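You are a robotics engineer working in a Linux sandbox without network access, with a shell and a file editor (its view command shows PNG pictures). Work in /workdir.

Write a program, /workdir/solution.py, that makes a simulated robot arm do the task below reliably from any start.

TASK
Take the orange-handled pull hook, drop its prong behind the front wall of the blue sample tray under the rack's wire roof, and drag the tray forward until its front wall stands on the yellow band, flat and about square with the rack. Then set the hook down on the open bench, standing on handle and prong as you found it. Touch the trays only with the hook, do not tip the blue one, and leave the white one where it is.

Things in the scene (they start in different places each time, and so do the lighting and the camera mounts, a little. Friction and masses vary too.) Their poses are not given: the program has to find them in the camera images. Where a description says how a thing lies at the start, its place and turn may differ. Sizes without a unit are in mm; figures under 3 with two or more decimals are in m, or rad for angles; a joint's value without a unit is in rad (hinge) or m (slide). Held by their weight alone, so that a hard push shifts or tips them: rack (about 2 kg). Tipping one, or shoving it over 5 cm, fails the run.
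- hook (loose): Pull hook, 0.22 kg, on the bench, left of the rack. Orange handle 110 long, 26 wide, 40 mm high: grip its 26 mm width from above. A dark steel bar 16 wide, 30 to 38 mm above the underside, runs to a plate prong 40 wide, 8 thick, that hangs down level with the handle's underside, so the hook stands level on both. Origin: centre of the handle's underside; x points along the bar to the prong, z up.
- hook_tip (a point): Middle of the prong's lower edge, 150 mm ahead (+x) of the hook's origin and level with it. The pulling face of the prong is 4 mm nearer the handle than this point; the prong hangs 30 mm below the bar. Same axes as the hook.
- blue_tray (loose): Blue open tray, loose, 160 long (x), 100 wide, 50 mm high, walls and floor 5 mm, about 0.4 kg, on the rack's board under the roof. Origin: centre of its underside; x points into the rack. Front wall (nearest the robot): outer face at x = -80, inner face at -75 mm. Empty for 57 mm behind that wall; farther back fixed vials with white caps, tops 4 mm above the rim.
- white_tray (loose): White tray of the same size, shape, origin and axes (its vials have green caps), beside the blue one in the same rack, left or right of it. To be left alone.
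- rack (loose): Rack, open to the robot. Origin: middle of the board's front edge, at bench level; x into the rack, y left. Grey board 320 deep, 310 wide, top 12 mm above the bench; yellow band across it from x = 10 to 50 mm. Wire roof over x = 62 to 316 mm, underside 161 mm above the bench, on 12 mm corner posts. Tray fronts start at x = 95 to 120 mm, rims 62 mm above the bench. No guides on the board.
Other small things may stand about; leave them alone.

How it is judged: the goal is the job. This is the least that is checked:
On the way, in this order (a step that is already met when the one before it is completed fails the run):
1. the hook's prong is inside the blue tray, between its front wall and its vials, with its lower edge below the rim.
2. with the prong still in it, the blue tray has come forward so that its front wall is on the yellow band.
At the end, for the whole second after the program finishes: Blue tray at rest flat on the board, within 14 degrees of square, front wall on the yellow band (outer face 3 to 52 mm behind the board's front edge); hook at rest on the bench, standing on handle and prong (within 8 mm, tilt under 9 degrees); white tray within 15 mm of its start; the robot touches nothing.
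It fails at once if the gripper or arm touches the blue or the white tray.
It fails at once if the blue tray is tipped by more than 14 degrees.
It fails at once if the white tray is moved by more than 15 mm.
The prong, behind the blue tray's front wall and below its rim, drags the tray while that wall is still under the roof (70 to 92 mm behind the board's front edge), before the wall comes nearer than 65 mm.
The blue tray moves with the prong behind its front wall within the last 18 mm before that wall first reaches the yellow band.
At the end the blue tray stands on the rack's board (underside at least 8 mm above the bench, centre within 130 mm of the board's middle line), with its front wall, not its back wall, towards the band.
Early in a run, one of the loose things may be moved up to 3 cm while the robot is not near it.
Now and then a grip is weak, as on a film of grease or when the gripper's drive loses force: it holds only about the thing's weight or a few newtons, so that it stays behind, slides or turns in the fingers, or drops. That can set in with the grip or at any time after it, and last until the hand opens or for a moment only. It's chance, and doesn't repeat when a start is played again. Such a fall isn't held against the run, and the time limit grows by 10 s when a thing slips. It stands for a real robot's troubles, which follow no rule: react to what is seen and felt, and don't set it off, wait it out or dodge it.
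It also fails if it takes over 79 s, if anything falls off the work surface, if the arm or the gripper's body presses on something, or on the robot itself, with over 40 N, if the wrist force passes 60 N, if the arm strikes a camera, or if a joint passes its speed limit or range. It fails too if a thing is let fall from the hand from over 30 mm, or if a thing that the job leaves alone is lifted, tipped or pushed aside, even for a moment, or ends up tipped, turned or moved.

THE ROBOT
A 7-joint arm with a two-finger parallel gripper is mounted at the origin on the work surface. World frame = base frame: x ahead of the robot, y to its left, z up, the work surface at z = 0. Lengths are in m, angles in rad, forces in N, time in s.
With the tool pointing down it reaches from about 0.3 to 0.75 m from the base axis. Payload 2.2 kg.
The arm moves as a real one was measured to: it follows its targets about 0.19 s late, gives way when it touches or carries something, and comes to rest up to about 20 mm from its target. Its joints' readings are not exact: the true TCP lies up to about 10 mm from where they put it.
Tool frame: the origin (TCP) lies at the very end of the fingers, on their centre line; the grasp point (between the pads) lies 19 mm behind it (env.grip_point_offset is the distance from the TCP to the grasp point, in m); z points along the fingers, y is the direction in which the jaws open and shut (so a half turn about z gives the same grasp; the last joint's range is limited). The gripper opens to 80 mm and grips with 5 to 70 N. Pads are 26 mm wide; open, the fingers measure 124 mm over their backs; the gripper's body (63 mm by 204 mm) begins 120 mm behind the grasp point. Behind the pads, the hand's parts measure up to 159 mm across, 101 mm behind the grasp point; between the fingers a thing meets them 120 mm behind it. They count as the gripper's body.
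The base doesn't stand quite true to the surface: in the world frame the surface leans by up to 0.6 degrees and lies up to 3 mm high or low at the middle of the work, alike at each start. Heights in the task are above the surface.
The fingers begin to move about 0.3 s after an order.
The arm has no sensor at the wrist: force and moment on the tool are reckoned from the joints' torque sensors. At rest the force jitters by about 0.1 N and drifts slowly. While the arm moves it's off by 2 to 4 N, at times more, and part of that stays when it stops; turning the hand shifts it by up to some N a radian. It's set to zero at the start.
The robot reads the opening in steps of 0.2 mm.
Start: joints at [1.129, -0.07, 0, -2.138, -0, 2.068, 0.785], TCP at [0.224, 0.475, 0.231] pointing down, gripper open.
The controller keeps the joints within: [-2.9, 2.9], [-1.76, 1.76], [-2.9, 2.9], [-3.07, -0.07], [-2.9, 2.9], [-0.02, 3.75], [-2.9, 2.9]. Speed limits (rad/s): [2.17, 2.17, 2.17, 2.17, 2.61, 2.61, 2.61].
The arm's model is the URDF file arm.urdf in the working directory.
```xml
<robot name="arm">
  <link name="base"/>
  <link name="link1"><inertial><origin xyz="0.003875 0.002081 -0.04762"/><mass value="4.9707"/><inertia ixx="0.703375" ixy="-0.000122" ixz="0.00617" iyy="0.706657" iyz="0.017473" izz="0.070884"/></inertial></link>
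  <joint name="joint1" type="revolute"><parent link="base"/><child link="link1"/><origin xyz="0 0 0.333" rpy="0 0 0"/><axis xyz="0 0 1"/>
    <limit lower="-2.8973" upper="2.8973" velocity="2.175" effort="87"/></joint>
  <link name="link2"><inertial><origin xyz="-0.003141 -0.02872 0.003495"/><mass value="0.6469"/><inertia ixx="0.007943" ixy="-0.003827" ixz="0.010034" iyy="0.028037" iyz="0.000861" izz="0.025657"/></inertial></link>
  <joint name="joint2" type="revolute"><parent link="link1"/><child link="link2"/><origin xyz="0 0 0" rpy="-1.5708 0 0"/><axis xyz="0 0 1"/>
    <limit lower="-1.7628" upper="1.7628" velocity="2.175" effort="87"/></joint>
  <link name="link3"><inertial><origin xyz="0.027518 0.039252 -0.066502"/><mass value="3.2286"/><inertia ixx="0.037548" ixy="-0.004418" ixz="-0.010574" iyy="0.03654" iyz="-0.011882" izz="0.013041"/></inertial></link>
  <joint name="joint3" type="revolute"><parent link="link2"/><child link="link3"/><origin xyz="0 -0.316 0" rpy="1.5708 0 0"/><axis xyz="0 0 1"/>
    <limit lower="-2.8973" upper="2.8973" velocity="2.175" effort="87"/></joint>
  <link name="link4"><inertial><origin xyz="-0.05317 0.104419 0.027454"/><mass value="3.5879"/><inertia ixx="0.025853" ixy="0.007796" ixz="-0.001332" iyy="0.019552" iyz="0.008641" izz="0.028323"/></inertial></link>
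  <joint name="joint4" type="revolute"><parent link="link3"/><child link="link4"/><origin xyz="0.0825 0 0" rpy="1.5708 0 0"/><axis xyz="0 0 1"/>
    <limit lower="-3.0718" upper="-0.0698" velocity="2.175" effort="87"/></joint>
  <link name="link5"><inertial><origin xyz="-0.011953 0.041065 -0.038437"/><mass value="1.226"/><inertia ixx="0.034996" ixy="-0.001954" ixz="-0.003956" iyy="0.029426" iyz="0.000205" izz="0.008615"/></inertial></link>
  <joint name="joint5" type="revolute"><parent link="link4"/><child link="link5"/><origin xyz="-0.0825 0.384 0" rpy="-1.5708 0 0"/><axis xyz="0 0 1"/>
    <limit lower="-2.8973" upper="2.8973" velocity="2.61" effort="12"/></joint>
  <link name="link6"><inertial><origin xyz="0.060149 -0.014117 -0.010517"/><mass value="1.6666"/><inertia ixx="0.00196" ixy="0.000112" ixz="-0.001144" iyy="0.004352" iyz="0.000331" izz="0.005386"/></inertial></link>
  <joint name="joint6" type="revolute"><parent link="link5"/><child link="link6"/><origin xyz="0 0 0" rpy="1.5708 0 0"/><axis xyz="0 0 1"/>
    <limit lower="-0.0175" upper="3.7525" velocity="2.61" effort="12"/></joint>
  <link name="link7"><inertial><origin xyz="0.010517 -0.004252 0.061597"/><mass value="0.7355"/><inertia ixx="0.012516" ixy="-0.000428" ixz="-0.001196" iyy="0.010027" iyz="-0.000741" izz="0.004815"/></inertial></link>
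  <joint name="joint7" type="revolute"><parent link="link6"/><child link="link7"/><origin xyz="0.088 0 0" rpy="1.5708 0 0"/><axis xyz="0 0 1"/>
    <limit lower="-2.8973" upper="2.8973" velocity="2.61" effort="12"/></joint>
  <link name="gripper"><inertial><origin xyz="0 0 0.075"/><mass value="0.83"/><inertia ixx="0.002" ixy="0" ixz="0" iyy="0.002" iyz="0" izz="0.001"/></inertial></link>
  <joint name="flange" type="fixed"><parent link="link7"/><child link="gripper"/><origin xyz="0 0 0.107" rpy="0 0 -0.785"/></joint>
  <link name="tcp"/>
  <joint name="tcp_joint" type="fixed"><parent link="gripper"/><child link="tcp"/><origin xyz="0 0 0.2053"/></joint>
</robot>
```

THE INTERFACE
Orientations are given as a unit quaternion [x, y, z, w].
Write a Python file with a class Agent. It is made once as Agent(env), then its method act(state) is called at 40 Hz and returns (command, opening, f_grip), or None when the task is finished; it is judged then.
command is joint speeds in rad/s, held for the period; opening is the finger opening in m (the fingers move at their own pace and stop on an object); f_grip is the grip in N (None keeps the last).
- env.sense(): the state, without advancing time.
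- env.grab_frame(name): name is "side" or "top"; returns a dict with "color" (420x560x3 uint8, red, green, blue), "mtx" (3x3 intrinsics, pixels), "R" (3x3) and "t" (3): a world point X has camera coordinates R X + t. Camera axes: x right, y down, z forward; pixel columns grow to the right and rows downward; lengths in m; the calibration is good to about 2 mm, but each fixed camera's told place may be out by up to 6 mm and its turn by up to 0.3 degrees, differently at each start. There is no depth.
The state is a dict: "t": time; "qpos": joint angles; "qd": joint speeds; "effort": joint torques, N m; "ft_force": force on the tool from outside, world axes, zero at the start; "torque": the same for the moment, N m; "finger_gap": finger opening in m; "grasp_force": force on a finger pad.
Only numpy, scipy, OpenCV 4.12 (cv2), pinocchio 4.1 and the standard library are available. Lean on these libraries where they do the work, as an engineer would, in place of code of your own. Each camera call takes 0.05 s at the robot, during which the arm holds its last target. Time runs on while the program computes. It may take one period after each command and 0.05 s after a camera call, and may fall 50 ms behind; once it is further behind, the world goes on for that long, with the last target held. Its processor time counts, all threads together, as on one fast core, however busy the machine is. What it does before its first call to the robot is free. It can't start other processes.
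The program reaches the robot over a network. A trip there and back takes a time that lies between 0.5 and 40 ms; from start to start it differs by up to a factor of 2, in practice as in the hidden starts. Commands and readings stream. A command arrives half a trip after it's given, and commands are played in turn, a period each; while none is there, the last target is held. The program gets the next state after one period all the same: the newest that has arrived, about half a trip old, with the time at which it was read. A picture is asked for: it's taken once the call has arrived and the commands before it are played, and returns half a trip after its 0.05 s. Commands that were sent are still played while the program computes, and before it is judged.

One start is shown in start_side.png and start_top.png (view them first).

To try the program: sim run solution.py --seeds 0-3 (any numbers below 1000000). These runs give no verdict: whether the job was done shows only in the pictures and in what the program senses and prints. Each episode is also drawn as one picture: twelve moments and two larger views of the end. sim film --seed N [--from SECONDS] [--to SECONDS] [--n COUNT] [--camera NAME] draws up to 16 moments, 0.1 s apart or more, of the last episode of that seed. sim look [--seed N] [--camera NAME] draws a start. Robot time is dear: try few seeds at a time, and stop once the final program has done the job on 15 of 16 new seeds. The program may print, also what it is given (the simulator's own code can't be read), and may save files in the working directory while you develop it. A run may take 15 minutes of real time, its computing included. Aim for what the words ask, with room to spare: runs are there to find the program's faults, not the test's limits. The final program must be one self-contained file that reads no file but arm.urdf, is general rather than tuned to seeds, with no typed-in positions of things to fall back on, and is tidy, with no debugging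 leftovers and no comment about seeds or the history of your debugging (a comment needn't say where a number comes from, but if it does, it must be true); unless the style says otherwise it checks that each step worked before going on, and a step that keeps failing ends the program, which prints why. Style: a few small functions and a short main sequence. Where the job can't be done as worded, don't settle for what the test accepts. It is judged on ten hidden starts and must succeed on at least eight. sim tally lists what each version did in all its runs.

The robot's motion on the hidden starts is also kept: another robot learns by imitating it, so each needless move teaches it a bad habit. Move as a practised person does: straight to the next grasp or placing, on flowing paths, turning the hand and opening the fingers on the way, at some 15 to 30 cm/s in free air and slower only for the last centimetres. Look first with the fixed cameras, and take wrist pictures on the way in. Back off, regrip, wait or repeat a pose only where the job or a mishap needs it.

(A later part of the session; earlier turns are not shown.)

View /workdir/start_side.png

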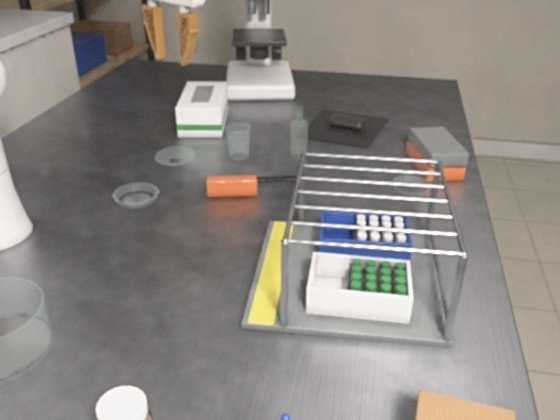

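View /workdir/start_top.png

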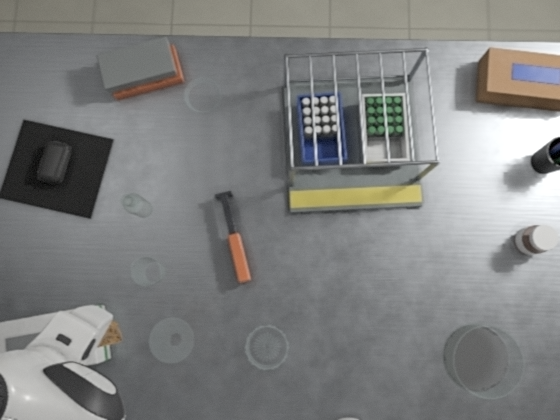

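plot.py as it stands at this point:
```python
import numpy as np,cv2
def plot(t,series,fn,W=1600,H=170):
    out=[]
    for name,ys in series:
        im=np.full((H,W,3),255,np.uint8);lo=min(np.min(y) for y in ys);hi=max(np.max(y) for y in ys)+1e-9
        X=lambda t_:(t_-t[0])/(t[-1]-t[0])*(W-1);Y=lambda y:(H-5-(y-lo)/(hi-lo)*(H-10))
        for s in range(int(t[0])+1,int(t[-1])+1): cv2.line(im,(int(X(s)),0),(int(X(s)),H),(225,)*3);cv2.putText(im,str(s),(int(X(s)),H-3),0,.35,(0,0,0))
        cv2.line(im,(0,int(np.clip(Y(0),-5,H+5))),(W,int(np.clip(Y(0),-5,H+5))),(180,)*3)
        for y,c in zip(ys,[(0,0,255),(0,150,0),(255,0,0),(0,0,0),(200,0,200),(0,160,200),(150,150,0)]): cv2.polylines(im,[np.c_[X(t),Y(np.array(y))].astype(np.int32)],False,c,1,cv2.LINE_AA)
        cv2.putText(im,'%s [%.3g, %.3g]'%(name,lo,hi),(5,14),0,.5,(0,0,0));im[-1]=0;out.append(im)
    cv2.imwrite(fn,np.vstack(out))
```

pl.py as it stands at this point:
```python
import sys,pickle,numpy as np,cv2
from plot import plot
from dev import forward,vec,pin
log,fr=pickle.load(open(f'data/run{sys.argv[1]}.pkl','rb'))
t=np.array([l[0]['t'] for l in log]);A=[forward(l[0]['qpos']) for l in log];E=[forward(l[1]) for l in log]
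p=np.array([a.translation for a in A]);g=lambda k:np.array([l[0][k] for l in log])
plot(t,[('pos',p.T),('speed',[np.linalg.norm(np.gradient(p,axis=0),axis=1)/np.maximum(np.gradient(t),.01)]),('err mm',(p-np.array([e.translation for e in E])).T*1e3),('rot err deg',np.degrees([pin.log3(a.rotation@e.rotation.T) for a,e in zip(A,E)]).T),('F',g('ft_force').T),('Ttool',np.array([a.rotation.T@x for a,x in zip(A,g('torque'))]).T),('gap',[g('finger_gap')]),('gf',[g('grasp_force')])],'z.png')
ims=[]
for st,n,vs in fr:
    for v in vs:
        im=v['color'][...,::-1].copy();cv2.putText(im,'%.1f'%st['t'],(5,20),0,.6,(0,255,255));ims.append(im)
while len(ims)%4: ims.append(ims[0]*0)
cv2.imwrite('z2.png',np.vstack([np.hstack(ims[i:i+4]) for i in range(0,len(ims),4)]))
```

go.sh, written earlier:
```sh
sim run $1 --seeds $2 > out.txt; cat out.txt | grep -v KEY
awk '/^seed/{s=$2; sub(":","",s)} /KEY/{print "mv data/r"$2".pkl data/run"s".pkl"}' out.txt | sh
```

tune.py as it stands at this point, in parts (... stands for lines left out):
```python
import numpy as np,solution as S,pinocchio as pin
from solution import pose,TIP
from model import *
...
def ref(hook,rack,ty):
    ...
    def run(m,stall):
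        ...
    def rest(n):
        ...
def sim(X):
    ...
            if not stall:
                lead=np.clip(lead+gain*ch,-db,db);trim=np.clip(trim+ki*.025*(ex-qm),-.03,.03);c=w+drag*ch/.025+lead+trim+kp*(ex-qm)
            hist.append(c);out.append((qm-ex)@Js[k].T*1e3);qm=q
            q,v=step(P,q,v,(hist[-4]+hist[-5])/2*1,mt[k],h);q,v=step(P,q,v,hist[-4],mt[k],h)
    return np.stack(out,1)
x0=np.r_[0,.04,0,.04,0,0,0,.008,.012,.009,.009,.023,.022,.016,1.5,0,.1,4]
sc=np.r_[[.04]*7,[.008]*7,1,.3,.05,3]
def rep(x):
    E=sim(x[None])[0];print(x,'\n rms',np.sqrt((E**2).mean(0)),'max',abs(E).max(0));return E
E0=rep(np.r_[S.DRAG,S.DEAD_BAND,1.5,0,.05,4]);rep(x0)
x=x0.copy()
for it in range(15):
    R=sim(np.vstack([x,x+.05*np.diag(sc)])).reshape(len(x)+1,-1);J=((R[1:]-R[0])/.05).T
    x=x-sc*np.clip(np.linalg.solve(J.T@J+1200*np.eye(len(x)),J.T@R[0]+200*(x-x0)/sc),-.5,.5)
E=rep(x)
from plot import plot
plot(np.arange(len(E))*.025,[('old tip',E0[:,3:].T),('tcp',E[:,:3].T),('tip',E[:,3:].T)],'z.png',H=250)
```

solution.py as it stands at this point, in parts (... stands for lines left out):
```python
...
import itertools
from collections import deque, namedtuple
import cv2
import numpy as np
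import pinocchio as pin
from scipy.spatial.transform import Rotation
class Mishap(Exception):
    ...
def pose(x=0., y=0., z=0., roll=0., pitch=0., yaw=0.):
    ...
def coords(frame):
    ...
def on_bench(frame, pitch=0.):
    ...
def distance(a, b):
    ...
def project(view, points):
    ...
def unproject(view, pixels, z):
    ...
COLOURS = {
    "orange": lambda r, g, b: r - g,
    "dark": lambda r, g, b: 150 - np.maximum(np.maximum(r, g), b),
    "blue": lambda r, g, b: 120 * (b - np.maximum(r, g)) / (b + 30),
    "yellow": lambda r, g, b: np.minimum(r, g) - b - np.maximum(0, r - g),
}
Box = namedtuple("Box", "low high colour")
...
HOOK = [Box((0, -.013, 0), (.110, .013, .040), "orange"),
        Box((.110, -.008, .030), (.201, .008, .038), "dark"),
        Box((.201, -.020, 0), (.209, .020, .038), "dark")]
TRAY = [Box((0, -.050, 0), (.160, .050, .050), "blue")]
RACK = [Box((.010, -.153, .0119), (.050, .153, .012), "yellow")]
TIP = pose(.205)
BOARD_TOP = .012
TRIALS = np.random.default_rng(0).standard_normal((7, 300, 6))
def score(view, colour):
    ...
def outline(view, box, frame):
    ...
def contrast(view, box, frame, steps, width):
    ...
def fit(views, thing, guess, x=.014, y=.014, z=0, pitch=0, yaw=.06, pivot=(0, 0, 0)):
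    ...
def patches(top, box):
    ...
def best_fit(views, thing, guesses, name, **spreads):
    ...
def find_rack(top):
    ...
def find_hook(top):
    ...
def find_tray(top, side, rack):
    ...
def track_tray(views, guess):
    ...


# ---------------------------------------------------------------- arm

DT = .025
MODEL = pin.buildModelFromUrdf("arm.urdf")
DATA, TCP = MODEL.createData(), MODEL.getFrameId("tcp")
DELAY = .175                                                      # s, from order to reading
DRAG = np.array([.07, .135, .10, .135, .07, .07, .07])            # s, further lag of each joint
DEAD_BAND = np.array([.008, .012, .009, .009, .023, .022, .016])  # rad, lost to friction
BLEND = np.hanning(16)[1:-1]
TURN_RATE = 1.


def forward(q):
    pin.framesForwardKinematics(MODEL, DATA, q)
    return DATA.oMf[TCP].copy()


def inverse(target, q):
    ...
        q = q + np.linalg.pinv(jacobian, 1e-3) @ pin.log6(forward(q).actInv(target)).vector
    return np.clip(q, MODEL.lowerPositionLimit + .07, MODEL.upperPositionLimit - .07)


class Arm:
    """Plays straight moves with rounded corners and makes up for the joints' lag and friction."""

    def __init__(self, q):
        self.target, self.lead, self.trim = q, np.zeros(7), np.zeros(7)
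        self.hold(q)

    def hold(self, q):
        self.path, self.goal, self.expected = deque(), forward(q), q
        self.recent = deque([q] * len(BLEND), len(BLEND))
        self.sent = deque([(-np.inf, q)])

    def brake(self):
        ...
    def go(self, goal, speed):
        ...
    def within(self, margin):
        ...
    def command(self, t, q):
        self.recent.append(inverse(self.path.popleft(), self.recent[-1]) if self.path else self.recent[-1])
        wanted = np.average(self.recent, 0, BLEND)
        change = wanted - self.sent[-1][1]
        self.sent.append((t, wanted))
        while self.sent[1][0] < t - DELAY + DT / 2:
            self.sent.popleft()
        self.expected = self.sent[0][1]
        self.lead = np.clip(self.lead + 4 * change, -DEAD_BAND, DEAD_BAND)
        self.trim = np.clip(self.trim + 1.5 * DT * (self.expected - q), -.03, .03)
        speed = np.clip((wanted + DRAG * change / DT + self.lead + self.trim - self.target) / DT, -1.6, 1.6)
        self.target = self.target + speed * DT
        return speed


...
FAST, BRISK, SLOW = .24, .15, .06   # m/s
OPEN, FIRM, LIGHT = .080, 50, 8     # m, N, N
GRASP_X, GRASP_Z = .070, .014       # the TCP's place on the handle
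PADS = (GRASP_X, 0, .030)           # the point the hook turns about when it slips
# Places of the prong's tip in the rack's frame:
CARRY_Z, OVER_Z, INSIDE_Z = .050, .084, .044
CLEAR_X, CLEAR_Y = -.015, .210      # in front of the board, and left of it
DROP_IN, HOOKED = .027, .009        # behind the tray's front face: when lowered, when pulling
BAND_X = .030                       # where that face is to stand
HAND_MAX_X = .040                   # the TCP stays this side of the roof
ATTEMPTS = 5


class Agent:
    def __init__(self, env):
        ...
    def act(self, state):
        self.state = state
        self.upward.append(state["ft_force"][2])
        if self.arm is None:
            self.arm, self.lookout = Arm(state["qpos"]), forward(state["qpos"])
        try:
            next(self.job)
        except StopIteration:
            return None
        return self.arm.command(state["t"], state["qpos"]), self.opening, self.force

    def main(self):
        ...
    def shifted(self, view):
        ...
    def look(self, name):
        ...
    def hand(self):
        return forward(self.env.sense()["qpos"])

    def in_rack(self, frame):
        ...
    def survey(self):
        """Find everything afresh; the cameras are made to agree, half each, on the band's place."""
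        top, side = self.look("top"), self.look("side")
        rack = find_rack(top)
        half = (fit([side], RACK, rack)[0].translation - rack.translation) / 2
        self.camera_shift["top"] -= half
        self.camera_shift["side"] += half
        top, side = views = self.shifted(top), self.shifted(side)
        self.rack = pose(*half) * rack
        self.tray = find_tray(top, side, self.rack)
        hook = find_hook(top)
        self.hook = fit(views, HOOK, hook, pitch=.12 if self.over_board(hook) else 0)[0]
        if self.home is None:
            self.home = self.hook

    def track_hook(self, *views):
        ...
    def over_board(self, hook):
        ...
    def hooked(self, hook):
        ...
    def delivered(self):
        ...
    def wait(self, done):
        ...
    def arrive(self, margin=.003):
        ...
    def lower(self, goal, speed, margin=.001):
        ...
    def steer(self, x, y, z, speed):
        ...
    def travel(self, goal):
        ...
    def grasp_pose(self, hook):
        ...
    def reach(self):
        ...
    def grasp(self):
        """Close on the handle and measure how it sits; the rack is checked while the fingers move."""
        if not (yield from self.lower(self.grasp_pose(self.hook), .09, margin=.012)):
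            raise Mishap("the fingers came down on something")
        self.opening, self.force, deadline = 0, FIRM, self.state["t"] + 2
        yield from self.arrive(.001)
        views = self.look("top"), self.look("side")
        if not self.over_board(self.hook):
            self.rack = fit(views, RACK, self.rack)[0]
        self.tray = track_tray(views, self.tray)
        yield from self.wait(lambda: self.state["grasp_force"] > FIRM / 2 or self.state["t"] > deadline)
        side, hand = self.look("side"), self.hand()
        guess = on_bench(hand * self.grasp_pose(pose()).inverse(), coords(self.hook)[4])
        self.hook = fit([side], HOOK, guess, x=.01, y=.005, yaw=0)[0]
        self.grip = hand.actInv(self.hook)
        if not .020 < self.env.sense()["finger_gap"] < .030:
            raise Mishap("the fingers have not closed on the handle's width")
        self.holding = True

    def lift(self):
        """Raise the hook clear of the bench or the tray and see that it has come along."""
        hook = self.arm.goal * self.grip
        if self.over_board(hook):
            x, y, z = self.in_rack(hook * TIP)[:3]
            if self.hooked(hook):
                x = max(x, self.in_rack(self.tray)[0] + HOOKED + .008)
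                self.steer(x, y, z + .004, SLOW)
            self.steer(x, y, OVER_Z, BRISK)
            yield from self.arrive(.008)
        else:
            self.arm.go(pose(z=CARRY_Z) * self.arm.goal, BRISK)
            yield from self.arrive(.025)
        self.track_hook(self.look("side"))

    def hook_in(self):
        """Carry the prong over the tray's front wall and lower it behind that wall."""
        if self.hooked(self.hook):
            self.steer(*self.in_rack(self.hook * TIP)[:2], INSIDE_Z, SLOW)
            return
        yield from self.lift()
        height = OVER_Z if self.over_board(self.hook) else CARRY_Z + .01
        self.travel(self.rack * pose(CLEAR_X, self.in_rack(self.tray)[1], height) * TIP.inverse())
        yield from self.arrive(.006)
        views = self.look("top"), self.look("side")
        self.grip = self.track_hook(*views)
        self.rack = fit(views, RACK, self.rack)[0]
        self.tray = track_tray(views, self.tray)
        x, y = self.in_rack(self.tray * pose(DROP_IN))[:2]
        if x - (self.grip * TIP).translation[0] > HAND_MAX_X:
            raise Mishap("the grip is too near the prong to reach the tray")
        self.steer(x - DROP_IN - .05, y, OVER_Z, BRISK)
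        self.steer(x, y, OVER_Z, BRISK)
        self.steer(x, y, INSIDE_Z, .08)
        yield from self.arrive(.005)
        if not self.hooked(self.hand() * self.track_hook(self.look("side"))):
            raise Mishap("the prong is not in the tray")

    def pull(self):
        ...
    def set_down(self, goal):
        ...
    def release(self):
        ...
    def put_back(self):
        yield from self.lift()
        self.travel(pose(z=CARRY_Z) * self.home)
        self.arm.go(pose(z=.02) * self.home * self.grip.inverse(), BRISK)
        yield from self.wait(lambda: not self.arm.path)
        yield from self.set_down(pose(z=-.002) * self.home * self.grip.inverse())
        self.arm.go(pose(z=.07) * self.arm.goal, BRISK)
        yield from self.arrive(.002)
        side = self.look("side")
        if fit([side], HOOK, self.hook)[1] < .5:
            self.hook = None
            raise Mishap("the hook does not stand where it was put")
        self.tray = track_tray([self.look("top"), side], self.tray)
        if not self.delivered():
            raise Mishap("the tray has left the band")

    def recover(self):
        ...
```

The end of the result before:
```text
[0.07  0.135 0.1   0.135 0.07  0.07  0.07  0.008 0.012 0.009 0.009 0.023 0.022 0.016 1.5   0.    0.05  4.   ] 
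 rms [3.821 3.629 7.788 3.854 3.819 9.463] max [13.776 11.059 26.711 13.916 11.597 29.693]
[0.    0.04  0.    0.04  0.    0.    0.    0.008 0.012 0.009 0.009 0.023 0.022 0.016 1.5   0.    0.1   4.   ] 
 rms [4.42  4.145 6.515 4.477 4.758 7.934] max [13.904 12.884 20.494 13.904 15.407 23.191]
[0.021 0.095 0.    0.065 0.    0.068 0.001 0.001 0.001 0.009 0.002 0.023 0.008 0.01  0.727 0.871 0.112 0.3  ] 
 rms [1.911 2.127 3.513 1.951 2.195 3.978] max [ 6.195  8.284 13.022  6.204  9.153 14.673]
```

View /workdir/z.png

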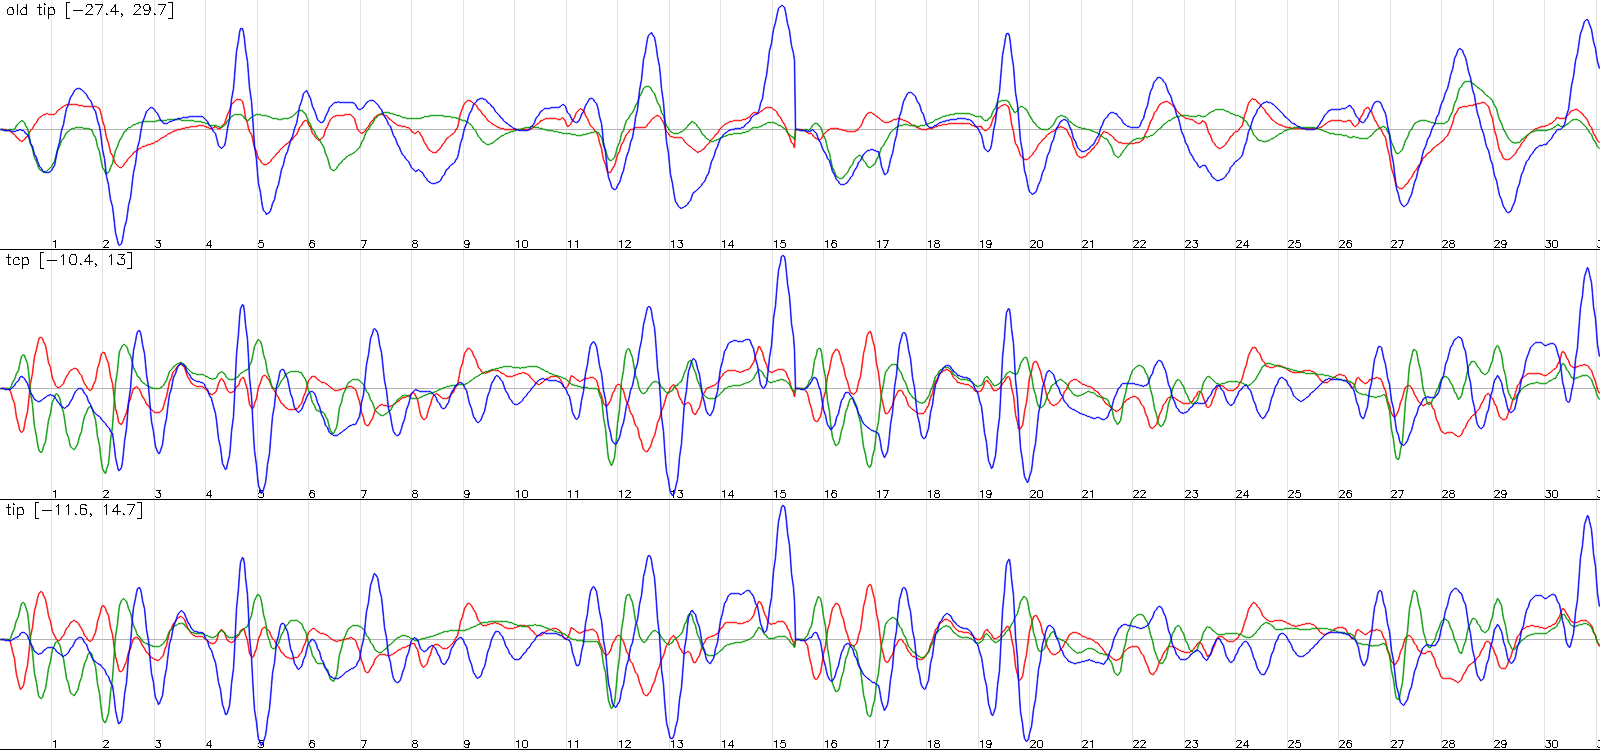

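```bash
cd /workdir; python3 - <<'E'
s=open('tune.py').read()
s=s[:s.index('x0=np.r_')]+'''
def rep(x):
    E=sim(x[None])[0];print(x,'\\n rms',np.sqrt((E**2).mean(0)),'max',abs(E).max(0));return E
ser=[]
for kp,dbs in((.3,0),(.6,0),(.4,.008)):
  x0=np.r_[0,.04,0,.04,0,0,0,[dbs]*7,1,kp,.1,1.]
  sc=np.r_[[.04]*7,[dbs+1e-9]*7,1,1e-9,.05,1]
  x=x0.copy()
  for it in range(10):
    R=sim(np.vstack([x,x+.05*np.diag(sc)]));R=np.concatenate([R,5*np.diff(R,axis=1)],1).reshape(len(x)+1,-1);J=((R[1:]-R[0])/.05).T
    x=x-sc*np.clip(np.linalg.solve(J.T@J+1300*np.eye(len(x)),J.T@R[0]+300*(x-x0)/sc),-.5,.5)
  ser.append(('kp%g'%kp,rep(x)[:,3:].T))
from plot import plot
plot(np.arange(len(ser[0][1].T))*.025,ser,'z.png',H=250)
'''
open('tune.py','w').write(s)
E
OMP_NUM_THREADS=1 python3 tune.py
```

View /workdir/z.png

```text
[ 0.026  0.101 -0.     0.071  0.     0.096  0.018  0.    -0.     0.    -0.     0.     0.    -0.     0.798  0.3    0.108  1.   ] 
 rms [2.25  2.543 3.667 2.273 2.59  4.17 ] max [ 8.082  8.65  12.659  8.164  8.028 14.919]
[ 0.023  0.099  0.     0.066  0.     0.081  0.014  0.    -0.     0.    -0.     0.     0.    -0.     0.555  0.6    0.111  1.   ] 
 rms [2.102 2.323 3.508 2.131 2.359 4.013] max [ 8.025  7.852 13.192  8.088  7.888 15.366]
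[ 0.023  0.1   -0.     0.067  0.     0.076  0.008  0.001 -0.     0.008  0.002  0.008  0.006  0.006  0.794  0.4    0.111  0.202] 
 rms [2.113 2.348 3.686 2.142 2.348 4.159] max [ 7.886  8.015 12.739  7.935  7.924 14.339]
```

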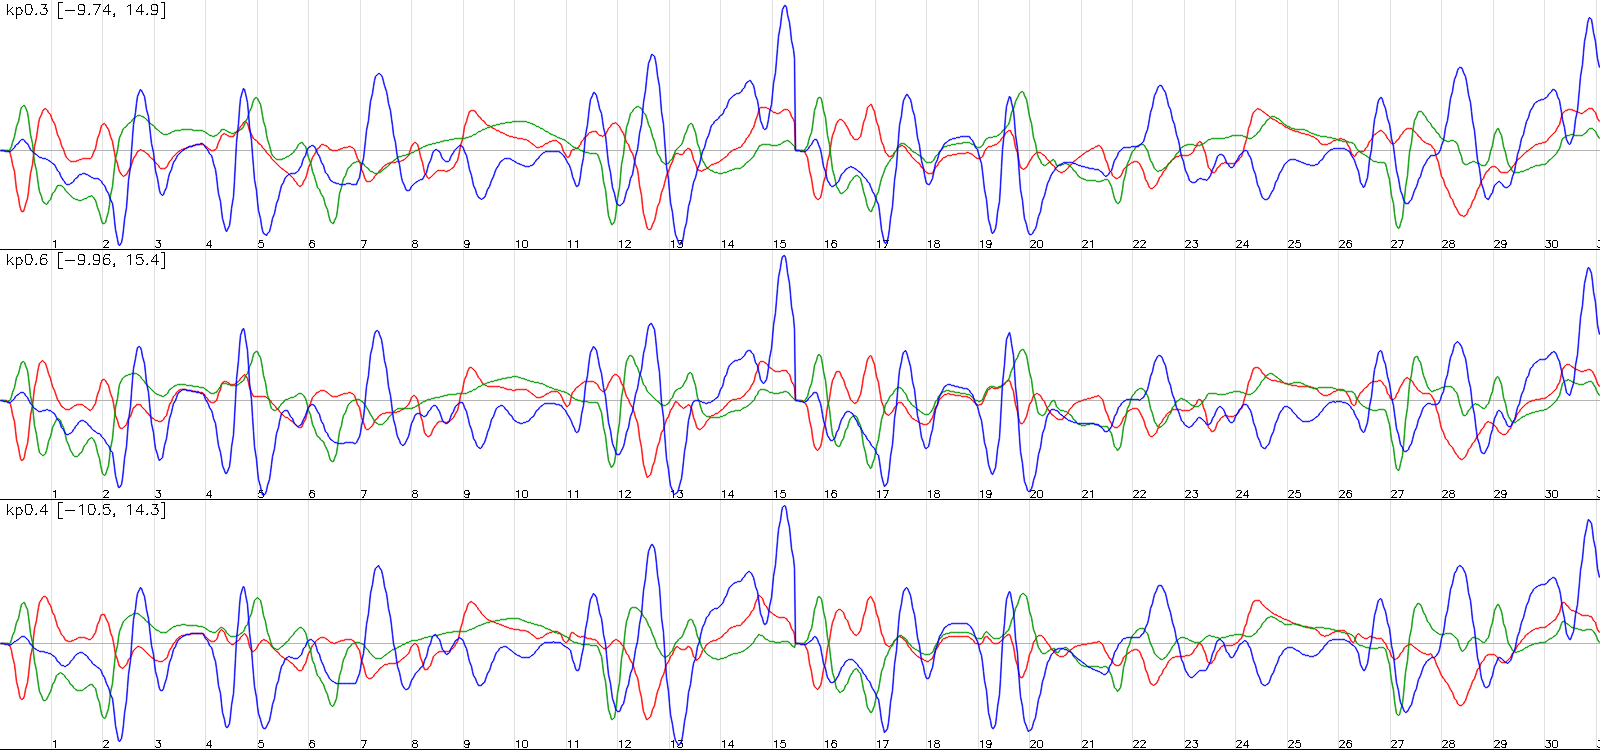

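```bash
cd /workdir; python3 - <<'E'
s=open('solution.py').read()
def rep(a,b):
    global s
    assert s.count(a)==1,a
    s=s.replace(a,b)
a=s.index('DELAY = .175');b=s.index('def forward')
s=s[:a]+'''DELAY, LAG = .125, .11                                 # s, how the readings follow the path
LEAD = np.array([.025, .10, 0, .07, 0, .085, .015])    # s, each joint is ordered this far ahead
BLEND = np.hanning(18)[1:-1]                           # rounds the path's corners
TURN_RATE = 1.                                         # rad/s


'''+s[b:]
rep("self.target, self.lead, self.trim = q, np.zeros(7), np.zeros(7)","self.target, self.trim = q, np.zeros(7)")
rep("        self.sent = deque([(-np.inf, q)])","        self.sent = deque([(self.time, q)])")
rep("def __init__(self, q):\n        self.target, self.trim = q, np.zeros(7)","def __init__(self, t, q):\n        self.time, self.target, self.trim = t, q, np.zeros(7)")
rep('Arm(state["qpos"])','Arm(state["t"], state["qpos"])')
a=s.index('        self.expected = self.sent[0][1]');b=s.index('        self.target = self.target + speed')
s=s[:a]+'''        self.expected = self.expected + (self.sent[0][1] - self.expected) * -np.expm1((self.time - t) / LAG)
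        self.time, error = t, self.expected - q
        self.trim = np.clip(self.trim + DT * error, -.03, .03)
        speed = np.clip((wanted + LEAD * change / DT + .4 * error + self.trim - self.target) / DT, -1.6, 1.6)
'''+s[b:]
rep('''        return forward(self.env.sense()["qpos"])''','''        """The hand's pose in the picture just taken."""
        state = self.env.sense()
        return forward(state["qpos"] - .05 * state["qd"])''')
a=s.index('    def lift(self)');b=s.index('    def hook_in')
s=s[:a]+'''    def carry(self, goal):
        """Raise the hook off the bench or out of the tray, see that it comes along, and head for the goal."""
        start = self.arm.goal
        if self.over_board(start * self.grip):
            x, y, z = self.in_rack(start * self.grip * TIP)[:3]
            if self.hooked(start * self.grip):
                x = max(x, self.in_rack(self.tray)[0] + HOOKED + .008)
                self.steer(x, y, z + .004, SLOW)
            self.steer(x, y, OVER_Z, BRISK)
            yield from self.arrive(.010)
            self.track_hook(self.look("side"))
            self.travel(goal)
        else:
            self.arm.go(pose(z=CARRY_Z - .01) * start, BRISK)
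            self.travel(goal)
            yield from self.wait(lambda: distance(forward(self.arm.expected), start) > .04 or self.arm.within(.01))
            self.track_hook(self.look("side"))

'''+s[b:]
rep('''        yield from self.lift()
        height''','        height')
rep("self.travel(self.rack * pose(CLEAR_X","yield from self.carry(self.rack * pose(CLEAR_X")
rep('''        yield from self.lift()
        self.travel(pose(z=CARRY_Z) * self.home)
        self.arm.go(pose(z=.02) * self.home * self.grip.inverse(), BRISK)
''','''        yield from self.carry(pose(z=CARRY_Z) * self.home)
        self.arm.go(pose(z=.025) * self.home * self.grip.inverse(), .1)
''')
open('solution.py','w').write(s)
E
cat solution.py devtail.py > dev.py; sh go.sh dev.py 7-10; python3 pl.py 8
```

View /workdir/z.png

```text
seed 7: ran (17.61 s, 0.24 s of it while the program computed)
  peaks (forces smoothed over 0.04 s; joint_speed as a share of its limit): {'wrist_N': 3.43, 'joint_speed': 0.33}
  printed:
        2.2 hook 1 d [ 0.2  0.2 -0.   0.  -0.8] 0.81 at [ 41.  433.5  -0.    0.   35.5]
        3.5 rack 2 d [-0.1 -0.1  0.   0.  -0.3] 0.90 at [-0.1 -0.1  0.   0.  -0.3]
        3.5 tray 2 d [ 0.  -0.1 -0.  -0.   0.3] 0.70 at [117.3  67.7  12.   -0.    1.7]
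        4.2 hook 1 d [ 0.9  4.7  0.  -0.  -0. ] 0.74 at [ 34.8 442.3  -0.    0.   37. ]
        5.0 hook 1 d [-0.5 -0.3 -0.5  2.4  0. ] 0.69 at [ 37.2 421.3  42.1   0.8  34. ]
        6.4 hook 2 d [-1.5 -2.8  0.1  1.8 -0. ] 0.62 at [-17.9  63.4  51.4   2.1  -0.4]
        6.4 rack 2 d [ 0.  -0.1  0.   0.   0. ] 0.89 at [ 0.  -0.1  0.   0.   0. ]
        6.4 tray 2 d [-0.1 -0.2  0.   0.  -0. ] 0.69 at [117.2  67.7  12.   -0.    1.7]
        8.7 hook 1 d [-0.5  1.6 -0.6  1.8 -0. ] 0.89 at [139.2  70.5  39.    2.4  -0.4]
       10.8 hook 1 d [-1.1  2.3 -1.1  0.  -0. ] 0.79 at [37.8 70.  41.5  0.3  0.6]
       10.8 tray 2 d [-40.9   4.5  -0.    0.   -1.2] 0.67 at [32.7 72.2 12.   0.  -1.2]
       11.8 hook 1 d [-0.4  2.1 -1.2  0.4 -0. ] 0.76 at [52.5 70.7 83.7 -0.5  0.3]
       16.1 hook 1 d [ 2.9  7.2  0.   0.  -2.5] 0.82 at [ 38.3 433.8  -0.   -0.   34.1]
       16.1 tray 2 d [ 0.5 -0.3  0.   0.   0.1] 0.70 at [33.2 71.9 12.   0.  -1.1]
    Done: the tray is on the band and the hook stands on the bench.
seed 8: ran (18.83 s, 0.28 s of it while the program computed)
  peaks (forces smoothed over 0.04 s; joint_speed as a share of its limit): {'wrist_N': 3.45, 'joint_speed': 0.41}
  printed:
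        2.3 hook 1 d [15.1  1.5 -0.   0.  -0.7] 0.87 at [101.8 257.9  -0.    0.   -7. ]
        3.6 rack 2 d [ 0.1 -0.3 -0.   0.   0. ] 0.92 at [ 0.1 -0.3 -0.   0.   0. ]
        3.6 tray 2 d [ 0.2  0.6  0.  -0.  -0.5] 0.88 at [118.2 -72.9  12.   -0.   -1.2]
        4.3 hook 1 d [-1.7 -2.8  0.  -0.   0. ] 0.83 at [100.9 256.3  -0.   -0.   -7.4]
        5.1 hook 1 d [ 2.3 -0.9 -1.5  1.2 -0. ] 0.73 at [ 89.6 249.6  41.4   0.1  -7.4]
        7.1 hook 2 d [ 3.4  2.6 -0.2 -0.1  0. ] 0.73 at [-12.7 -72.2  60.3  -0.6  -0. ]
        7.1 rack 2 d [ 0.  -0.1 -0.   0.  -0. ] 0.92 at [ 0.  -0.1 -0.   0.  -0. ]
        7.1 tray 2 d [-0.3 -0.  -0.   0.   0.2] 0.89 at [118.  -72.7  12.   -0.   -1. ]
        9.4 hook 1 d [-1.   2.3 -0.7  0.5  0. ] 0.84 at [142.4 -69.9  41.3   1.2   0.4]
       11.4 hook 1 d [-0.3  1.3 -0.8  0.4  0. ] 0.89 at [ 38.1 -71.3  40.8   0.7  -0.3]
       11.4 tray 2 d [-41.9   0.3  -0.   -0.   -0.6] 0.72 at [ 32.1 -72.4  12.   -0.   -0.6]
       12.5 hook 1 d [-1.3  2.3 -2.2  0.4 -0. ] 0.76 at [ 50.3 -74.8  82.9  -0.5  -0.2]
       17.3 hook 1 d [-1.3 -3.6  0.   0.   0.6] 0.80 at [ 85.1 258.2  -0.   -0.   -5.8]
       17.3 tray 2 d [ 0.1 -0.9  0.  -0.   0.3] 0.79 at [ 32.1 -73.3  12.   -0.   -0.3]
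    Done: the tray is on the band and the hook stands on the bench.
seed 9: ran (18.99 s, 0.23 s of it while the program computed)
  peaks (forces smoothed over 0.04 s; joint_speed as a share of its limit): {'wrist_N': 3.45, 'joint_speed': 0.4}
  printed:
        2.4 hook 1 d [18.4  9.2 -0.   0.  -1.5] 0.74 at [133.8 297.2   0.    0.   -6.1]
        3.7 rack 2 d [0.3 0.3 0.  0.  0.4] 0.92 at [0.3 0.3 0.  0.  0.4]
        3.7 tray 2 d [-0.1 -0.3 -0.  -0.   0.2] 0.95 at [115.  -71.9  12.   -0.    2.4]
        4.4 hook 1 d [-0.2 -2.8  0.  -0.   0. ] 0.57 at [136.1 294.4   0.   -0.   -6.6]
        5.2 hook 1 d [ 1.3  5.5  1.  -2.2  0. ] 0.73 at [129.2 292.7  50.6  -3.4  -6.8]
        7.3 hook 2 d [ 5.7  7.7 -0.4  0.4  0. ] 0.70 at [ -9.8 -63.8  61.1  -0.4  -0.1]
        7.3 rack 2 d [ 0.2 -0.1 -0.   0.  -0. ] 0.89 at [ 0.2 -0.1 -0.   0.  -0. ]
        7.3 tray 2 d [ 0.  -0.1  0.  -0.   0.1] 0.96 at [114.8 -71.7  12.   -0.    2.5]
        9.5 hook 1 d [ 0.4  3.1 -0.5  0.3 -0. ] 0.75 at [138.7 -66.2  42.4   0.9   0.4]
       11.6 hook 1 d [ 1.   0.3  0.2 -0.  -0. ] 0.75 at [ 41.2 -71.8  43.3   0.2  -0.3]
       11.6 tray 2 d [-37.3   0.2   0.   -0.   -1.9] 0.84 at [ 35.1 -71.6  12.   -0.   -1.9]
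       12.6 hook 1 d [-0.6  1.9 -1.7  0.5  0. ] 0.80 at [ 53.5 -74.1  82.2  -0.3  -0.2]
       17.5 hook 1 d [-3.6  5.7 -0.   0.  -2.5] 0.71 at [109.9 288.9   0.   -0.   -7.7]
       17.5 tray 2 d [-0.3 -0.8  0.   0.   0.4] 0.88 at [ 34.9 -72.3  12.   -0.   -1.5]
    Done: the tray is on the band and the hook stands on the bench.
seed 10: ran (17.19 s, 0.2 s of it while the program computed)
  peaks (forces smoothed over 0.04 s; joint_speed as a share of its limit): {'wrist_N': 3.45, 'joint_speed': 0.36}
  printed:
        2.0 hook 1 d [-1.3  4.2 -0.  -0.   0.4] 0.63 at [ 47.2 383.4  -0.   -0.    9.1]
        3.2 rack 2 d [0.  0.5 0.  0.  0. ] 0.94 at [0.  0.5 0.  0.  0. ]
        3.2 tray 2 d [-0.  -1.8  0.  -0.   1.6] 0.60 at [107.9  68.2  12.   -0.    3.9]
        3.9 hook 1 d [ 0.3 10.  -0.  -0.   0. ] 0.62 at [ 48.6 388.4  -0.    0.    8.6]
        4.7 hook 1 d [-1.6  0.3 -0.4  1.5  0. ] 0.68 at [ 44.7 374.5  44.1   0.2   7.9]
        6.2 hook 2 d [ 2.8 -5.1  1.5  1.4  0. ] 0.57 at [-13.6  61.9  54.1   1.7  -0.3]
        6.2 rack 2 d [-0.   0.9  0.   0.  -0. ] 0.93 at [-0.   0.9  0.   0.  -0. ]
        6.2 tray 2 d [ 0.  -0.7  0.  -0.   0.3] 0.60 at [108.   66.6  12.   -0.    4.3]
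        8.4 hook 1 d [-0.1  1.9 -0.5  1.4 -0. ] 0.83 at [131.1  70.6  39.6   2.   -0. ]
       10.3 hook 1 d [-0.6  1.7 -0.5  0.4  0. ] 0.73 at [38.4 68.  41.3  0.7  0.3]
       10.3 tray 2 d [-35.4   9.4   0.    0.   -1. ] 0.48 at [33.6 76.  12.   0.  -1. ]
       11.3 hook 1 d [-0.6  1.8 -0.7 -0.1  0. ] 0.66 at [53.6 71.6 85.1 -1.   0.2]
       15.7 hook 1 d [-2.4 10.3  0.   0.  -1.3] 0.64 at [ 43.4 380.   -0.   -0.    7.5]
       15.7 tray 2 d [-0.7  0.8  0.  -0.  -0.1] 0.57 at [32.9 76.8 12.  -0.  -1.1]
    Done: the tray is on the band and the hook stands on the bench.
seed 7 drawn, picture: /workdir/pics/film_43_7.png
seed 8 drawn, picture: /workdir/pics/film_43_8.png
seed 9 drawn, picture: /workdir/pics/film_43_9.png
seed 10 drawn, picture: /workdir/pics/film_43_10.png
4 run
```

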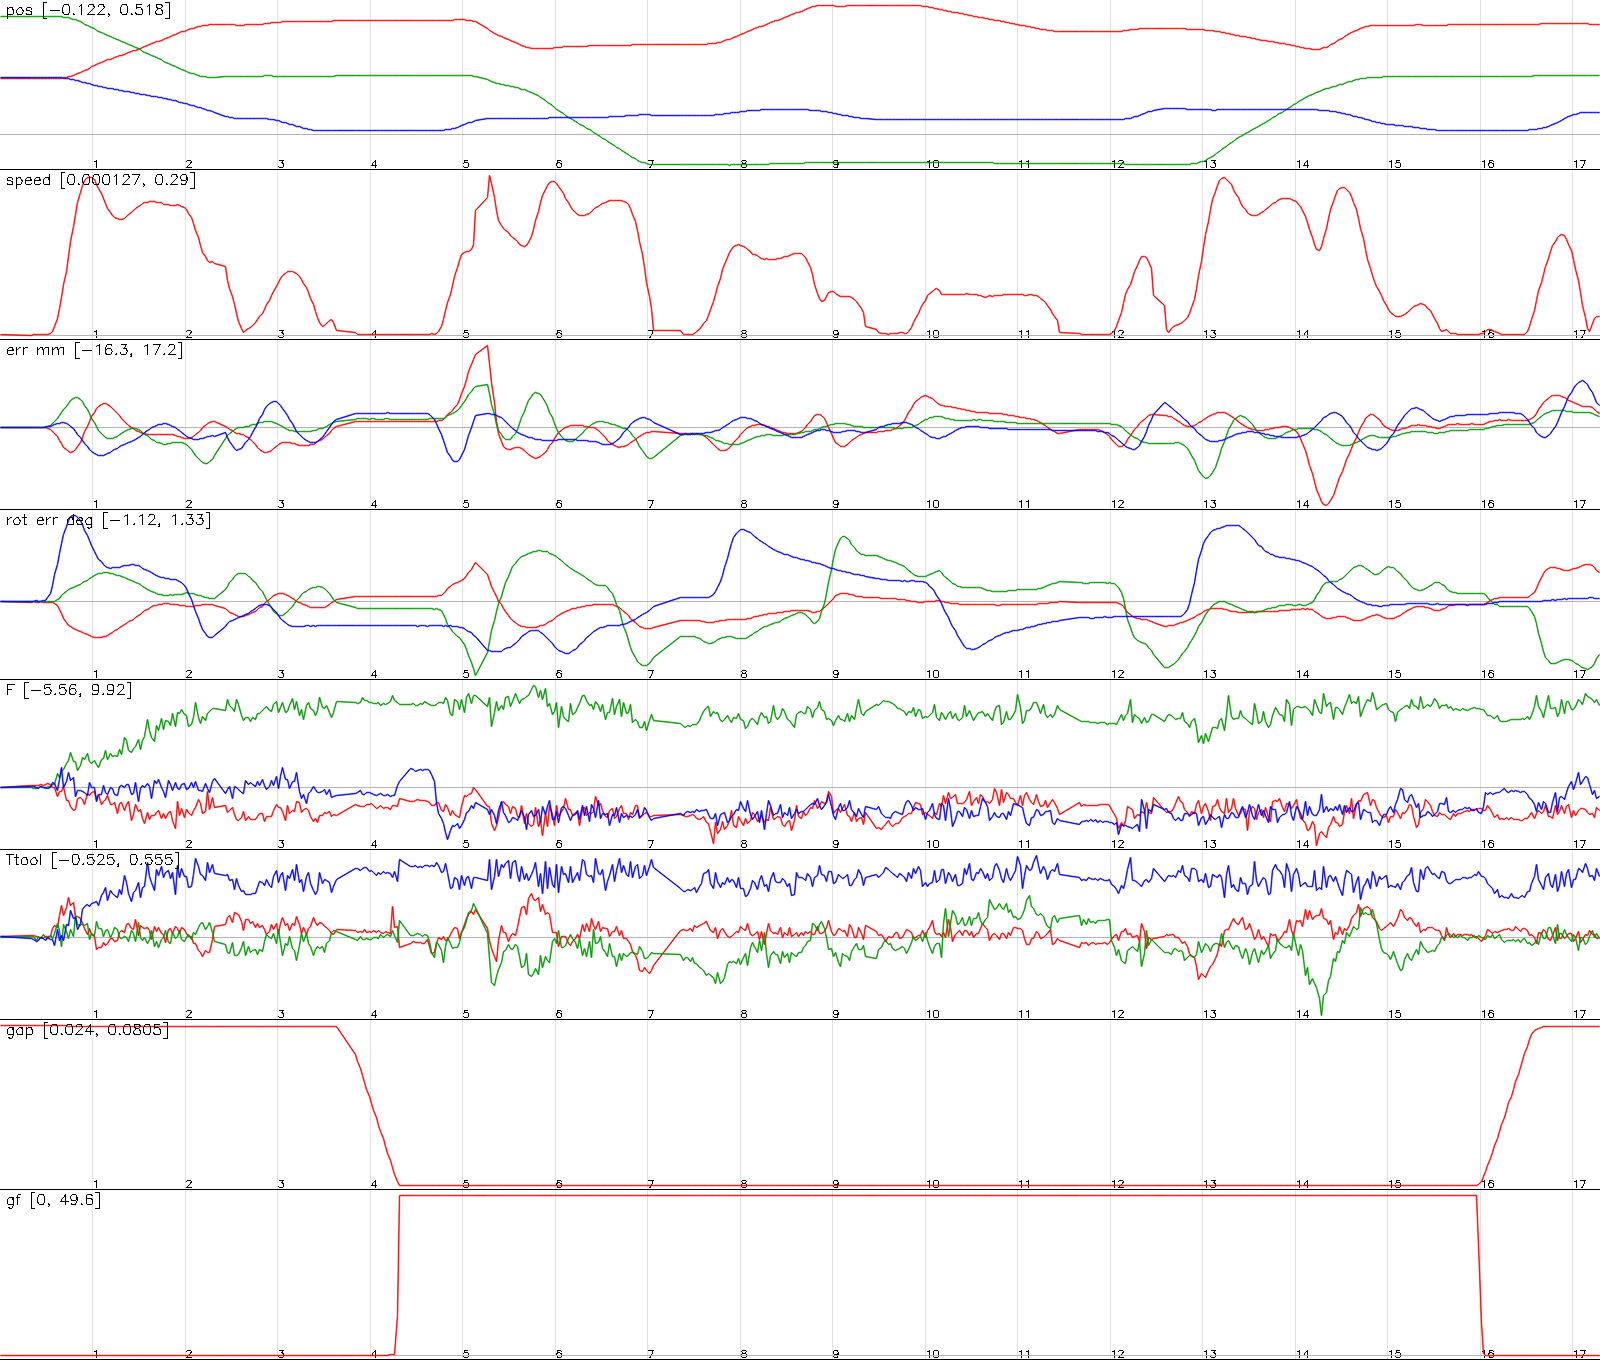

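```bash
cd /workdir; python3 - <<'E'
s=open('solution.py').read()
def rep(a,b):
    global s
    assert s.count(a)==1,a
    s=s.replace(a,b)
rep('''        if self.home is None:
            self.home = self.hook
''','')
rep('''        self.holding = True
''','''        self.holding = True
        if self.home is None:
            self.home = self.hook
''')
rep("BAND_X = .030","BAND_X = .027")
open('solution.py','w').write(s)
E
cat > fault.py <<'E'
_B=Agent
class Agent(_B):
    t0=None;done=False
    def act(s,st):
        kind=where=None
        if s.fr:
            kind,where=FAULTS[int(abs(s.fr[0][2][0]['t'][0])*1e6)]
        if where and s.t0 is None and s.holding:
            x,y,z=s.in_rack(forward(st['qpos'])*s.grip*TIP)[:3];dl=s.delivered();tx=s.in_rack(s.tray)[0]
            if dict(grip=True,carry=y<.17 and not dl,advance=y<.12 and x>.06 and not dl,over=y<.12 and x>tx+.012 and not dl,pull=y<.12 and tx<.085 and x<.09,unhook=dl and z>.05,back=dl and y>.17)[where]:
                s.t0=st['t'];print('  INJECT',kind,where,'%.1f'%st['t'])
        on=s.t0 is not None and not s.done
        if on and kind!='drive' and st['finger_gap']>.02 and s.opening==0: st=dict(st,grasp_force=49.)
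        if on and kind=='drop' and st['finger_gap']>.0275: st=dict(st,finger_gap=.0)
        r=super().act(st)
        if r is None or not on: return r
        if r[1]>.05 or (kind=='brief' and st['t']>s.t0+.6): s.done=True; return r
        if kind=='drop': return r[0],.029,5
        if kind=='brief': return r[0],.026,5
        return r[0],(0 if kind!='loose' else .0259),5
E
cat > mkf.py <<'E'
import sys,pickle
F={}
for a in sys.argv[1:]:
    s,k,w=a.split(':');F[int(abs(pickle.load(open(f'data/s{s}.pkl','rb'))['top']['t'][0])*1e6)]=(k,w)
open('dev.py','w').write(open('solution.py').read()+open('devtail.py').read()+'FAULTS=%r\n'%F+open('fault.py').read())
E
python3 mkf.py 11:weak:grip 12:drop:carry 13:weak:advance 14:drop:pull; sh go.sh dev.py 11-14 | grep -v " rack "
```

```text
seed 11: ran (17.56 s, 0.27 s of it while the program computed)
  peaks (forces smoothed over 0.04 s; joint_speed as a share of its limit): {'wrist_N': 3.38, 'joint_speed': 0.31}
  printed:
        2.1 hook 1 d [ 0.8  5.2 -0.   0.  -1.9] 0.77 at [ 12.7 354.8   0.    0.   30.6]
        3.3 tray 2 d [-0.1  0.  -0.  -0.  -0.1] 0.94 at [ 99.7 -64.2  12.   -0.   -1.8]
        4.0 hook 1 d [-0.9 10.   0.  -0.   0. ] 0.69 at [  3.5 364.5   0.   -0.   32.8]
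      INJECT weak grip 4.1
        4.8 hook 1 d [ 2.1  0.5 -0.4  2.2 -0. ] 0.70 at [  9.2 348.   41.8   0.7  30.8]
        6.4 hook 2 d [ 0.3 -7.9  0.4  2.5  0. ] 0.66 at [-16.8 -71.9  50.9   2.9  -0.3]
        6.4 tray 2 d [ 0. -0. -0.  0.  0.] 0.94 at [ 99.7 -63.9  12.   -0.   -1.8]
        8.6 hook 1 d [-1.2  3.8 -0.4  0.4  0. ] 0.83 at [121.6 -58.3  42.5   1.   -0.2]
       10.4 hook 1 d [-3.3  3.3 -1.8  0.9  0. ] 0.74 at [ 33.  -60.8  39.1   1.2   0.5]
       10.4 tray 2 d [-32.8  -0.5  -0.   -0.   -0.8] 0.85 at [ 30.5 -64.4  12.   -0.   -0.8]
       11.4 hook 1 d [ 1.4 -0.6 -0.3  1.3  0. ] 0.72 at [ 52.2 -64.   82.7   0.3   0.4]
       16.0 hook 1 d [ 0.7 12.7  0.  -0.  -1.7] 0.84 at [ -1.1 367.1   0.   -0.   30.8]
       16.0 tray 2 d [ 0.1  0.2 -0.   0.  -0.2] 0.90 at [ 30.6 -64.1  12.    0.   -1. ]
    Done: the tray is on the band and the hook stands on the bench.
seed 12: ran (20.47 s, 0.21 s of it while the program computed)
  peaks (forces smoothed over 0.04 s; joint_speed as a share of its limit): {'wrist_N': 3.56, 'joint_speed': 0.3}
  printed:
        2.2 hook 1 d [-1.3  0.7  0.   0.  -0.9] 0.92 at [ 12.4 285.    0.   -0.   19. ]
        3.5 tray 2 d [ 0.2  1.2  0.   0.  -0.7] 0.63 at [119.   77.1  12.   -0.   -1.4]
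        4.1 hook 1 d [ 0.4  3.8 -0.   0.  -0. ] 0.86 at [ 10.9 292.2   0.   -0.   19.9]
        4.9 hook 1 d [-0.8  0.6  0.5  1.9 -0. ] 0.85 at [ 11.2 274.2  43.1   0.7  17.6]
      INJECT drop carry 5.4
    5.8 s: the hook has left the fingers
        6.9 hook 1 d [-3.9  0.3  0.  -0.  -4.4] 0.91 at [-15.8  62.    0.   -0.   -5. ]
        8.1 tray 2 d [-0.3  0.4  0.   0.  -0.1] 0.64 at [118.4  77.9  12.   -0.   -1.4]
        8.8 hook 1 d [-1.8 -0.6  0.   0.   0. ] 0.76 at [-15.3  76.9   0.   -0.   -0.2]
        9.5 hook 1 d [-0.4  4.  -0.5  3.1 -0. ] 0.89 at [-11.   82.9  40.8   2.9  -0.1]
        9.7 hook 2 d [ 0.9  1.1  3.2  2.5 -0. ] 0.66 at [-10.5  80.5  61.2   1.7  -0. ]
        9.7 tray 2 d [ 0.2 -0.8 -0.   0.   0.4] 0.63 at [118.7  76.8  12.    0.   -1.1]
       12.0 hook 1 d [-1.7  4.8 -1.9  0.8  0. ] 0.72 at [139.8  81.4  39.4   1.6  -0.3]
       14.1 hook 1 d [-1.4  2.9 -1.1 -0.   0. ] 0.84 at [35.5 79.6 42.2  0.2  0.3]
       14.1 tray 2 d [-41.5   6.4  -0.    0.   -3.6] 0.57 at [31.4 83.2 12.   0.  -3.6]
       15.1 hook 1 d [ 0.8  1.5 -1.1  0.2  0. ] 0.87 at [51.9 80.4 83.7 -0.6  0.2]
       19.0 hook 1 d [ 1.9 11.6 -0.  -0.  -5.7] 0.90 at [ 13.5 282.4   0.   -0.   13.9]
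       19.0 tray 2 d [ 0.4  1.4 -0.   0.  -1. ] 0.61 at [31.9 84.6 12.   0.  -4.6]
    Done: the tray is on the band and the hook stands on the bench.
seed 13: ran (17.52 s, 0.22 s of it while the program computed)
  peaks (forces smoothed over 0.04 s; joint_speed as a share of its limit): {'wrist_N': 4.72, 'joint_speed': 0.36}
  printed:
        2.5 hook 1 d [-10.9 -20.3  -0.    0.   -2.4] 0.90 at [ 65.7 321.   -0.   -0.   12.5]
        3.8 tray 2 d [-0.2  1.1  0.   0.  -0.8] 0.73 at [120.1  83.7  12.    0.   -3.7]
        4.5 hook 1 d [ 1.   5.5  0.   0.  -0. ] 0.71 at [ 64.7 325.4  -0.   -0.   12.3]
        5.3 hook 1 d [-0.   0.9  0.2  1.7 -0. ] 0.87 at [ 57.9 316.3  42.1   0.4  11.7]
        6.5 hook 2 d [-0.4  1.   1.6  1.2  0. ] 0.69 at [-14.9  82.9  54.7   1.2  -0.2]
        6.5 tray 2 d [ 0.3  0.2  0.   0.  -0. ] 0.72 at [120.5  84.1  12.    0.   -3.7]
      INJECT weak advance 7.7
        8.8 hook 1 d [-0.7  1.4 -0.4  0.8  0. ] 0.69 at [143.7  83.7  40.9   1.5  -0. ]
       11.0 hook 1 d [-0.1  0.3 -0.2  0.8  0. ] 0.82 at [34.8 82.4 40.7  1.1  0.1]
       11.0 tray 2 d [-43.7  -3.2   0.    0.   -0.7] 0.63 at [30.1 80.9 12.   0.  -0.7]
       12.0 hook 1 d [-0.5  1.7 -1.3  0.8  0. ] 0.80 at [49.8 85.2 82.7 -0.2  0.3]
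       16.0 hook 1 d [ 1.3  6.3 -0.   0.  -3.3] 0.89 at [ 65.6 322.7  -0.   -0.    9. ]
       16.0 tray 2 d [ 0.1 -0.6 -0.  -0.   0.3] 0.72 at [30.2 80.3 12.   0.  -0.4]
    Done: the tray is on the band and the hook stands on the bench.
seed 14: ran (31.08 s, 0.42 s of it while the program computed)
  peaks (forces smoothed over 0.04 s; joint_speed as a share of its limit): {'wrist_N': 3.44, 'joint_speed': 0.37}
  printed:
        2.4 hook 1 d [-0.  -2.3 -0.  -0.  -2.2] 0.85 at [ 84.3 319.4  -0.   -0.    1. ]
        3.7 tray 2 d [-0.  -0.3 -0.  -0.   0.1] 1.00 at [112.  -73.8  12.   -0.    1.3]
        4.4 hook 1 d [-0.1 -2.3  0.   0.  -0. ] 0.75 at [ 83.1 327.7  -0.    0.    3.2]
        5.2 hook 1 d [-0.   1.2 -1.2  1.6  0. ] 0.80 at [ 75.6 314.1  41.3   0.5   2.4]
        7.2 hook 2 d [ 6.2  5.4 -0.5  0.6 -0. ] 0.68 at [-10.2 -70.4  57.4   0.5  -0.1]
        7.2 tray 2 d [-0.1  0.   0.   0.   0. ] 1.00 at [112.  -74.   12.   -0.    1.3]
        9.4 hook 1 d [-2.   4.2 -1.5 -0.   0. ] 0.81 at [135.1 -67.2  41.    0.8   0.4]
      INJECT drop pull 10.6
    11.0 s: the hook has left the fingers
       20.0 hook 1 d [-0.7  1.3 -0.  -9.2 -0. ] 0.86 at [ 68.1 -73.3  32.7  -9.2   1.2]
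       21.2 tray 2 d [-0.1  0.9  0.   0.  -0.4] 0.86 at [ 55.4 -70.8  12.    0.   -1.7]
       21.9 hook 1 d [-0.1  5.8  0.  -0.   0. ] 0.77 at [ 69.3 -67.4  32.7  -9.2   1.1]
       23.6 hook 1 d [-2.6  5.3 -2.4  1.7  0. ] 0.86 at [ 37.  -66.5  35.7   1.4  -0.6]
       23.6 tray 2 d [-6.8  0.3 -0.   0.  -2.7] 0.85 at [ 34.4 -70.5  12.    0.   -2.7]
       24.6 hook 1 d [-0.9  3.8 -1.8  1.   0. ] 0.79 at [ 51.8 -68.8  82.8   0.5   0.3]
       29.5 hook 1 d [-3.5 -0.7 -0.  -0.  -4. ] 0.85 at [ 78.8 311.4  -0.   -0.   -0.8]
       29.5 tray 2 d [-0.  -0.9  0.   0.   0.3] 0.91 at [ 34.3 -71.4  12.    0.   -2.3]
    Done: the tray is on the band and the hook stands on the bench.
seed 11 drawn, picture: /workdir/pics/film_47_11.png
seed 12 drawn, picture: /workdir/pics/film_47_12.png
seed 13 drawn, picture: /workdir/pics/film_47_13.png
seed 14 drawn, picture: /workdir/pics/film_47_14.png
4 run
```

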